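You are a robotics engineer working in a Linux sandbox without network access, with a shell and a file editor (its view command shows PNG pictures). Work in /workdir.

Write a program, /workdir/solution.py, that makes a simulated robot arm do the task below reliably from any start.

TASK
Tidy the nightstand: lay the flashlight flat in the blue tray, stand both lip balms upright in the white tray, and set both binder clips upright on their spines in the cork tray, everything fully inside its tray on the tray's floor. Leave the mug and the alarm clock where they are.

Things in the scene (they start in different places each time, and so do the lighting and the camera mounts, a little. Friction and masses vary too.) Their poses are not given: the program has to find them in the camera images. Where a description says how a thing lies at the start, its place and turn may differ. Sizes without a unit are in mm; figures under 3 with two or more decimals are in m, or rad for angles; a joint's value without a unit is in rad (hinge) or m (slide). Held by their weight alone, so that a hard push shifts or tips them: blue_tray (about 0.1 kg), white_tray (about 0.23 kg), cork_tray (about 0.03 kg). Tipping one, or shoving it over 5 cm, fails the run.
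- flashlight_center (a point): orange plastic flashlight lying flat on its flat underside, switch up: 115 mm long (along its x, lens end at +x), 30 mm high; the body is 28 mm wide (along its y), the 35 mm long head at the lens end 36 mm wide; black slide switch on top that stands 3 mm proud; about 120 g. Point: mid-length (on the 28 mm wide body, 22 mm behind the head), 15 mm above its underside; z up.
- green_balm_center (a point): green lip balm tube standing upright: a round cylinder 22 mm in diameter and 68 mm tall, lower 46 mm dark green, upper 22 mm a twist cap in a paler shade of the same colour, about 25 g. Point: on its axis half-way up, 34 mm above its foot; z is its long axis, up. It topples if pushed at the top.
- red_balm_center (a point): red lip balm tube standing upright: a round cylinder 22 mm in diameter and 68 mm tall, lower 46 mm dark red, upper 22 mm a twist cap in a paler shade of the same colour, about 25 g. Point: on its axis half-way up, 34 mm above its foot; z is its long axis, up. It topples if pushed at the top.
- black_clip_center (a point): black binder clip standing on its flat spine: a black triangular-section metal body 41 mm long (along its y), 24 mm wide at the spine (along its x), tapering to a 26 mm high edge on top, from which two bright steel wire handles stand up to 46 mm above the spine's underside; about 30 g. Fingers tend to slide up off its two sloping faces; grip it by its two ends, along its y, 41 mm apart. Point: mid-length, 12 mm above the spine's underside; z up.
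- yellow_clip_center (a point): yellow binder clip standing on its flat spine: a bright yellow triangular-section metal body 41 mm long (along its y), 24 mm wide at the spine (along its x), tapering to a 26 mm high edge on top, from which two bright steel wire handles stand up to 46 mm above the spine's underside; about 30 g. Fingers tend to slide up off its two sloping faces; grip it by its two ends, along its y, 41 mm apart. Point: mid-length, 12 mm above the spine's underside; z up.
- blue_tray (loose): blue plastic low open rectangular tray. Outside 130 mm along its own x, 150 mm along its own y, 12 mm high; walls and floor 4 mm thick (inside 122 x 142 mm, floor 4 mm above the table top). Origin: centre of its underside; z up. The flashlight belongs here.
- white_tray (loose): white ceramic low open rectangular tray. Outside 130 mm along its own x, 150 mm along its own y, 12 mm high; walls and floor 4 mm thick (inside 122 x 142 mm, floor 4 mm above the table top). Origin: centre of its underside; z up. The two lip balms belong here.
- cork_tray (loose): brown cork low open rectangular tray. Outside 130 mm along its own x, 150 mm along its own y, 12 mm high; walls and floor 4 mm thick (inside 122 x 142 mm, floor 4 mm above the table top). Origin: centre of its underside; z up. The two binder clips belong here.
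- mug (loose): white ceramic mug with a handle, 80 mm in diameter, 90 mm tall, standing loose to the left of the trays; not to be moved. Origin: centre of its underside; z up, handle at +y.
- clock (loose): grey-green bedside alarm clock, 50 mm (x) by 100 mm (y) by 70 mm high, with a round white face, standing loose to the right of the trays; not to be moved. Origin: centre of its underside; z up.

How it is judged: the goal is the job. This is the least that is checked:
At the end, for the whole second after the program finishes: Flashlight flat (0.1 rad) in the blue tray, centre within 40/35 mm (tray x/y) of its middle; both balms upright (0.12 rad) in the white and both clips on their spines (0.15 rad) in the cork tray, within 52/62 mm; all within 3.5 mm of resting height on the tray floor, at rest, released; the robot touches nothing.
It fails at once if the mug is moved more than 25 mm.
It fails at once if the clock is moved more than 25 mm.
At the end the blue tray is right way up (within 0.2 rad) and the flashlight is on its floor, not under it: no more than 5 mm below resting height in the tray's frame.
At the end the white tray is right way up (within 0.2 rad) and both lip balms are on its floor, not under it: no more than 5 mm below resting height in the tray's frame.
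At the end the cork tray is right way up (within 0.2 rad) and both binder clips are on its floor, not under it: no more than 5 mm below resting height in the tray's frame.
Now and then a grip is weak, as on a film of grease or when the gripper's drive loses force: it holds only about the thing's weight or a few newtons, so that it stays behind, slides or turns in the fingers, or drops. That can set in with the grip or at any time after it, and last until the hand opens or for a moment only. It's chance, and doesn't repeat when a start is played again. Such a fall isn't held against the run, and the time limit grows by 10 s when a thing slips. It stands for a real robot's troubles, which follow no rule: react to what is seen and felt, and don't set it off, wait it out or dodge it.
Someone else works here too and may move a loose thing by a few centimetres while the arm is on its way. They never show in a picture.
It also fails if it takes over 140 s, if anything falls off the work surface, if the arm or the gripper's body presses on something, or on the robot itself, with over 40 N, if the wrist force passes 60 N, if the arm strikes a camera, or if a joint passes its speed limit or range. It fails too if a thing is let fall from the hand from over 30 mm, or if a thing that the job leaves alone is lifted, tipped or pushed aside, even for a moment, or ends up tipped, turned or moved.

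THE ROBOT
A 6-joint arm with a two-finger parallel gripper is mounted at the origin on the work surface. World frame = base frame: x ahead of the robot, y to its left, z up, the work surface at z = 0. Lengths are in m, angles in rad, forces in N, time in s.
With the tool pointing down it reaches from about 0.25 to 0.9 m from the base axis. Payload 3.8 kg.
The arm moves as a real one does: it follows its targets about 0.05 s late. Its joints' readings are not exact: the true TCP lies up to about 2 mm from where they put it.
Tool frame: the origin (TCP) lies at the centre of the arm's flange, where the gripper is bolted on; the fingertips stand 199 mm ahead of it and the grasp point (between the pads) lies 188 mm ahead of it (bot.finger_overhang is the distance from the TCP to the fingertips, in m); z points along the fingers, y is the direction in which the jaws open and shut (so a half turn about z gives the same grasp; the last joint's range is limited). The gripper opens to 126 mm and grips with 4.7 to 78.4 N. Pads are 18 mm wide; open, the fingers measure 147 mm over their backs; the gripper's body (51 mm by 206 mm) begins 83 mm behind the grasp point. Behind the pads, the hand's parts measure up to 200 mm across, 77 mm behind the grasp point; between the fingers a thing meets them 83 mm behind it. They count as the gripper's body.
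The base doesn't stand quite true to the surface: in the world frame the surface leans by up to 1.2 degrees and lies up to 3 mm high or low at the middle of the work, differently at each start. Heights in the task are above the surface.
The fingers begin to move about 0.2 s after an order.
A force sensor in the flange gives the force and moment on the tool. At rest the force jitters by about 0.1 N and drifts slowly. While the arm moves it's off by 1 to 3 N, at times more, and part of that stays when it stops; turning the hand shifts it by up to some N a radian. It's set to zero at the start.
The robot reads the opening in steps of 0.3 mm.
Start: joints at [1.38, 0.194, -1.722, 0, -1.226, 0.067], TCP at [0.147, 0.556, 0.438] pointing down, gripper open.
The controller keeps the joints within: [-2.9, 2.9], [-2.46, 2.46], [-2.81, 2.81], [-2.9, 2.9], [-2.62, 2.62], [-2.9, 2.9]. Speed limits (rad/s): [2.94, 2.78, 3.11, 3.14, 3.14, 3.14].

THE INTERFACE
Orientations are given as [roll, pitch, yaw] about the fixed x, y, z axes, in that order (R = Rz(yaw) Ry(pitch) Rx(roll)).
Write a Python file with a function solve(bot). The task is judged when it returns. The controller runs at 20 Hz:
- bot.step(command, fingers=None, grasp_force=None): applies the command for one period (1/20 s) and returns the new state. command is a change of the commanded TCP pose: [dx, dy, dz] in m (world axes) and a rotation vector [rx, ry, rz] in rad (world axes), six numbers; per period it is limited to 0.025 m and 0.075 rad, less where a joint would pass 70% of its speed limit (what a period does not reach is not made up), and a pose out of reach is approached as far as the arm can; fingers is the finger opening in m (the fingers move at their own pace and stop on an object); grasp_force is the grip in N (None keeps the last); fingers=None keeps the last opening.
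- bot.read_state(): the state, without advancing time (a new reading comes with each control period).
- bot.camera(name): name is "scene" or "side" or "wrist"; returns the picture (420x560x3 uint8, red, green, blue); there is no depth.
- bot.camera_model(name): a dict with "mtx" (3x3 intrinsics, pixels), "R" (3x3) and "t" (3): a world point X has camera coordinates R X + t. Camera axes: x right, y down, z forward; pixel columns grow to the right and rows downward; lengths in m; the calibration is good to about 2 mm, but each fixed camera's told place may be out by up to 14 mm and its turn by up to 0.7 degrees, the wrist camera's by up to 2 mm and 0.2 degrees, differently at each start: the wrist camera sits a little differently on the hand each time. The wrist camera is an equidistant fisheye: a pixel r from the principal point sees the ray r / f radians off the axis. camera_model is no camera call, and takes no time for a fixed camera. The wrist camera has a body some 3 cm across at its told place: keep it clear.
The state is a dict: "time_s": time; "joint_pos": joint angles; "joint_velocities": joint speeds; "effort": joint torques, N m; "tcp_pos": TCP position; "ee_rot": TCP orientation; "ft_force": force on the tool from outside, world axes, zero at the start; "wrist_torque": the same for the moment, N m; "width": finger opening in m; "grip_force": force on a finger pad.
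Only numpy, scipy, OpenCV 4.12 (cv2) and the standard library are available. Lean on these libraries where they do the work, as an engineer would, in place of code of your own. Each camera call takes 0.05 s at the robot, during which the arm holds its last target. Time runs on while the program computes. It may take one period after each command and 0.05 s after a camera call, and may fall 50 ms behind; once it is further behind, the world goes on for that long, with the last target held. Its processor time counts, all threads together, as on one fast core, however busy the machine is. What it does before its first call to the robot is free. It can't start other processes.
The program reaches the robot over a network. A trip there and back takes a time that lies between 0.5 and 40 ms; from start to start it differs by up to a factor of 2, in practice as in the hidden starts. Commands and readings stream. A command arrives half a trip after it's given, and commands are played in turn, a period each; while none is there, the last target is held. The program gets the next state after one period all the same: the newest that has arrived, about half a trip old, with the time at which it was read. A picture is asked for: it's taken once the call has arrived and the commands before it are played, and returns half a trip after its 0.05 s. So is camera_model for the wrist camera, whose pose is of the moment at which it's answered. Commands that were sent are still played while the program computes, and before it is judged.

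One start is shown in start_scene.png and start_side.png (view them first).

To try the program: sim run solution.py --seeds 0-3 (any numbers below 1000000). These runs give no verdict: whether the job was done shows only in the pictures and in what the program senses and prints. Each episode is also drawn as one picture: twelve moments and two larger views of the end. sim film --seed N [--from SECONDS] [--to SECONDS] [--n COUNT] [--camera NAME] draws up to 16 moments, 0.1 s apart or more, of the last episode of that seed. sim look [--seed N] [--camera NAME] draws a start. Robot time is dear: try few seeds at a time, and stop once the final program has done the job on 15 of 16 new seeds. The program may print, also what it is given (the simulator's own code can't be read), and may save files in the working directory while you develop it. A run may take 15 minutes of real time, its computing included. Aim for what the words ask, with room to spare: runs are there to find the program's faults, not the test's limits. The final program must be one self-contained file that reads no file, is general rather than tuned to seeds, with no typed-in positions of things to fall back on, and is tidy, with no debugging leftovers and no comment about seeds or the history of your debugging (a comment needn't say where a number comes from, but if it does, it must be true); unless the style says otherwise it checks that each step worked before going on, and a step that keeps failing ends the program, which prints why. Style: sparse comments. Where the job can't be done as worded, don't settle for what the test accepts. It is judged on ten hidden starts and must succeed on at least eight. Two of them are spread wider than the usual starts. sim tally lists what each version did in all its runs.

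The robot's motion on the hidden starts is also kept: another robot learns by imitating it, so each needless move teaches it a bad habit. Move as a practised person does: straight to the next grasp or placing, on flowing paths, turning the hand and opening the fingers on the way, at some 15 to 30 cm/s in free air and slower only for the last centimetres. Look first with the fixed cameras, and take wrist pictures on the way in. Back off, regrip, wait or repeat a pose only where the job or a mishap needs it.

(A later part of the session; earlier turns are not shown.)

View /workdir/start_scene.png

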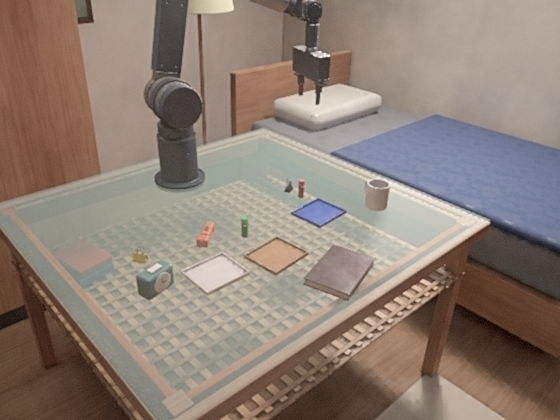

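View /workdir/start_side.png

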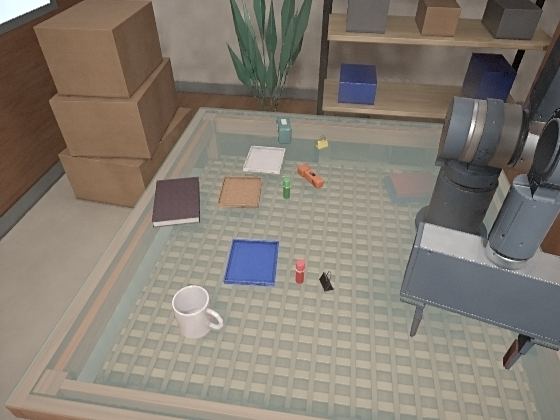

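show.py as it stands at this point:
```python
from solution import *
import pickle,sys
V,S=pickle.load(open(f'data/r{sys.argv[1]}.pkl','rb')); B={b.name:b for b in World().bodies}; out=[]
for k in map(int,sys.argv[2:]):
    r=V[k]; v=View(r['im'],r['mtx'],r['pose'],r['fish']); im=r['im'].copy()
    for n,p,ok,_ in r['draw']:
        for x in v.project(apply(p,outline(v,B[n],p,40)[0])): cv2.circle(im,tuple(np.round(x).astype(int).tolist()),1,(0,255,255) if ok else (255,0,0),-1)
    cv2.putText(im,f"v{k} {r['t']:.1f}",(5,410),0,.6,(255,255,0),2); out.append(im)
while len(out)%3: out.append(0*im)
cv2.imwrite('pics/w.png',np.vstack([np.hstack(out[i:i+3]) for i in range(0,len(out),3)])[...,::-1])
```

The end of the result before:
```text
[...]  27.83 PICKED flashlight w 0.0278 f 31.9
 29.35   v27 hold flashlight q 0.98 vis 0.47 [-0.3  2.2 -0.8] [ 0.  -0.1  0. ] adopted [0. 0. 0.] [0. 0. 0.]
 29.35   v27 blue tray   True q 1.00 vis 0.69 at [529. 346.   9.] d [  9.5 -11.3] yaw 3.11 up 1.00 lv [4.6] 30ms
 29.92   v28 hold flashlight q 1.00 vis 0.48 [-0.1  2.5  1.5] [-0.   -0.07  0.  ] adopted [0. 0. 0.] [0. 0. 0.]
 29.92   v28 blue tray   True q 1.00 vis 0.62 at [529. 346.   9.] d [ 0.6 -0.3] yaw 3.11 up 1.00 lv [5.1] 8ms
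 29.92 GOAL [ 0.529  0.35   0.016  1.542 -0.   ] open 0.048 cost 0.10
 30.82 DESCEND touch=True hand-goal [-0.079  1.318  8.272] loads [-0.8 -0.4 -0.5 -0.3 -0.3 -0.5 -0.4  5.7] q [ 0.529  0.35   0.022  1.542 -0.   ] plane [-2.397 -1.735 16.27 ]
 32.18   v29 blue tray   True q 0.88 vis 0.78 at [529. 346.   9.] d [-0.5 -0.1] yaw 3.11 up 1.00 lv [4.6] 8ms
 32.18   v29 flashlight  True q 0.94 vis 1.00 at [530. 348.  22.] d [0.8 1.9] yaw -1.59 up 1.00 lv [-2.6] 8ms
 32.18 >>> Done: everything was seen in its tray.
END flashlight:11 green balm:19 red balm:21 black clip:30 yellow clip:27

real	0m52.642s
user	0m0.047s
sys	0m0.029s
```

View /workdir/pics/film_27_0.png

```bash
cd /workdir; python3 show.py 0 4 5 6 9 12 18 19 24 28; python3 - <<'E'
import pickle,numpy as np
V,S=pickle.load(open('data/r0.pkl','rb'))
for s,q,o in S:
    t=s['time_s']
    if 16.7<t<18.1 or 20.7<t<21.6: print('%.2f cmd %.1f z %.1f'%(t,q[2]*1e3,s['tcp_pos'][2]*1e3-188),s['ft_force'].round(1),round(s['width']*1e3,1),round(s['grip_force'],1),o)
E
```

View /workdir/pics/w.png

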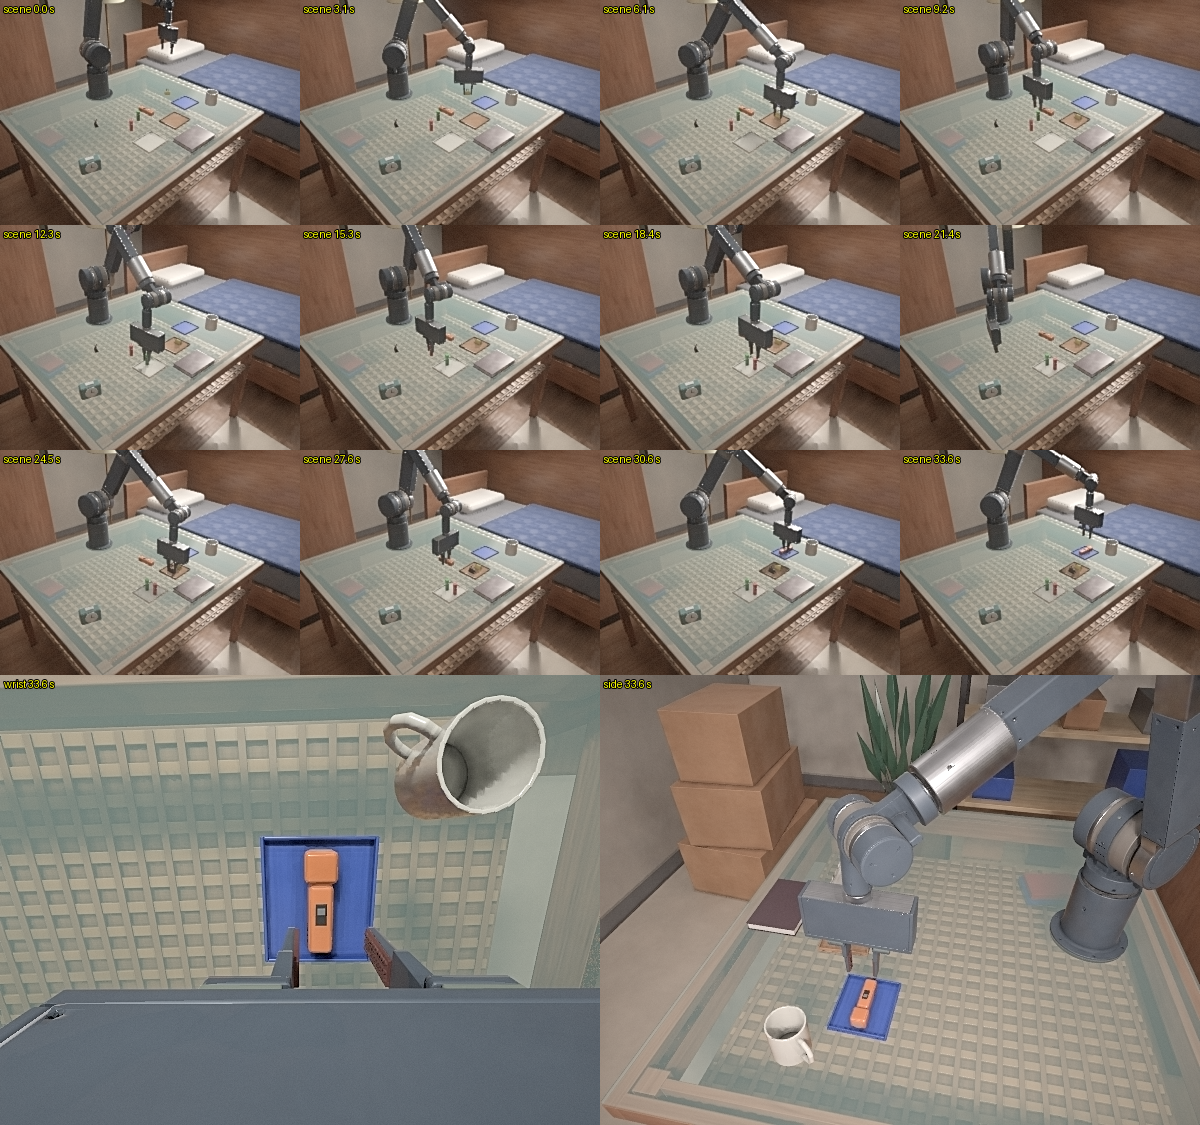

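```text
16.75 cmd 66.2 z 72.0 [-3.3  0.7 -0.4] 21.5 18.0 0.0
16.80 cmd 62.1 z 70.8 [-2.1  0.4  0.6] 21.5 18.0 0.0
16.85 cmd 58.8 z 68.2 [-2.   0.3  1.1] 21.5 18.0 0.0
16.90 cmd 55.9 z 64.3 [-1.3  0.2  0.1] 21.5 18.0 0.0
16.95 cmd 53.4 z 60.2 [-2.4 -0.3 -0.6] 21.5 18.0 0.0
17.00 cmd 51.3 z 56.5 [-2.1  0.  -0. ] 21.5 18.0 0.0
17.05 cmd 49.6 z 53.4 [-2.   0.3  0.2] 21.5 18.0 0.0
17.10 cmd 48.1 z 51.0 [-2.   0.5 -0.1] 21.5 18.0 0.0
17.15 cmd 46.9 z 49.3 [-2.8  0.4 -0.1] 21.5 18.0 0.0
17.20 cmd 45.8 z 48.1 [-2.3  0.1 -0.4] 21.5 18.0 0.0
17.25 cmd 44.8 z 47.2 [-2.9  0.2 -0.2] 21.5 18.0 0.0
17.30 cmd 43.8 z 46.4 [-2.6  0.2 -0.2] 21.5 18.0 0.0
17.35 cmd 42.8 z 45.6 [-2.3  0.  -0.2] 21.5 18.0 0.0
17.40 cmd 41.8 z 44.6 [-2.7 -0.1 -0.1] 21.5 18.0 0.0
17.45 cmd 40.8 z 43.6 [-2.8 -0.3 -0.3] 21.5 18.0 0.0
17.50 cmd 39.8 z 43.1 [-5.6 -0.1 21. ] 21.5 18.1 0.0
17.55 cmd 40.8 z 43.0 [-6.2  0.1 28.7] 21.5 18.1 0.041527999999999995
17.60 cmd 40.8 z 43.0 [-6.4 -0.1 28.4] 21.5 18.1 0.041527999999999995
17.65 cmd 40.8 z 43.0 [-6.4 -0.  28.3] 21.5 18.1 0.041527999999999995
17.70 cmd 40.8 z 43.0 [-6.3  0.1 28.4] 21.5 18.1 0.041527999999999995
17.75 cmd 40.8 z 42.1 [-4.4  0.5 -2.9] 24.0 0.0 0.041527999999999995
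17.80 cmd 40.8 z 42.1 [-2.   0.6  1.2] 32.1 0.0 0.041527999999999995
17.85 cmd 40.8 z 42.0 [-2.3  0.8  0.2] 38.4 0.0 0.041527999999999995
17.90 cmd 43.1 z 41.8 [-3.   0.8 -0.9] 40.2 0.0 0.041527999999999995
17.95 cmd 47.6 z 42.0 [-2.1  0.6  0.4] 41.2 0.0 0.041527999999999995
18.00 cmd 54.3 z 42.1 [-1.   0.6 -1. ] 41.5 0.0 0.041527999999999995
18.05 cmd 63.3 z 44.4 [-2.2  0.4 -1.8] 41.5 0.0 0.041527999999999995
20.75 cmd 21.3 z 28.1 [ 0.8 -0.3 -0.3] 63.0 0.0 0.063
20.80 cmd 18.6 z 24.4 [ 1.1 -0.6 -0.1] 63.0 0.0 0.063
20.85 cmd 16.4 z 21.4 [ 1.5 -0.6  0.4] 63.0 0.0 0.063
20.90 cmd 14.5 z 18.9 [ 1.2 -0.3 -0.7] 63.0 0.0 0.063
20.95 cmd 13.0 z 16.9 [ 1.3 -0.2 -0. ] 63.0 0.0 0.063
21.00 cmd 13.0 z 15.2 [ 1.3 -0.5  0.1] 63.0 0.0 0.0
21.05 cmd 13.0 z 14.2 [ 1.2 -0.3 -0.1] 63.0 0.0 0.0
21.10 cmd 13.0 z 14.0 [ 1.3 -0.2  0.5] 63.0 0.0 0.0
21.15 cmd 13.0 z 14.0 [ 1.5 -0.2  0.2] 63.0 0.0 0.0
21.20 cmd 13.0 z 14.0 [ 1.4 -0.2  0.4] 60.5 0.0 0.0
21.25 cmd 13.0 z 14.0 [ 1.6 -0.6  0.5] 52.4 0.0 0.0
21.30 cmd 13.0 z 14.0 [0.7 0.1 0.2] 42.1 0.5 0.0
21.35 cmd 13.0 z 14.0 [ 1.3 -0.2  0.7] 40.6 18.0 0.0
21.40 cmd 15.2 z 14.0 [1.4 0.  0.8] 40.6 18.0 0.0
21.45 cmd 19.7 z 14.0 [ 1.4  0.2 -1.2] 40.6 18.0 0.0
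21.50 cmd 26.5 z 15.8 [ 2.8 -0.8 -2.2] 40.6 18.0 0.0
21.55 cmd 33.9 z 20.2 [ 0.7  0.4 -1.8] 40.6 18.0 0.0
```

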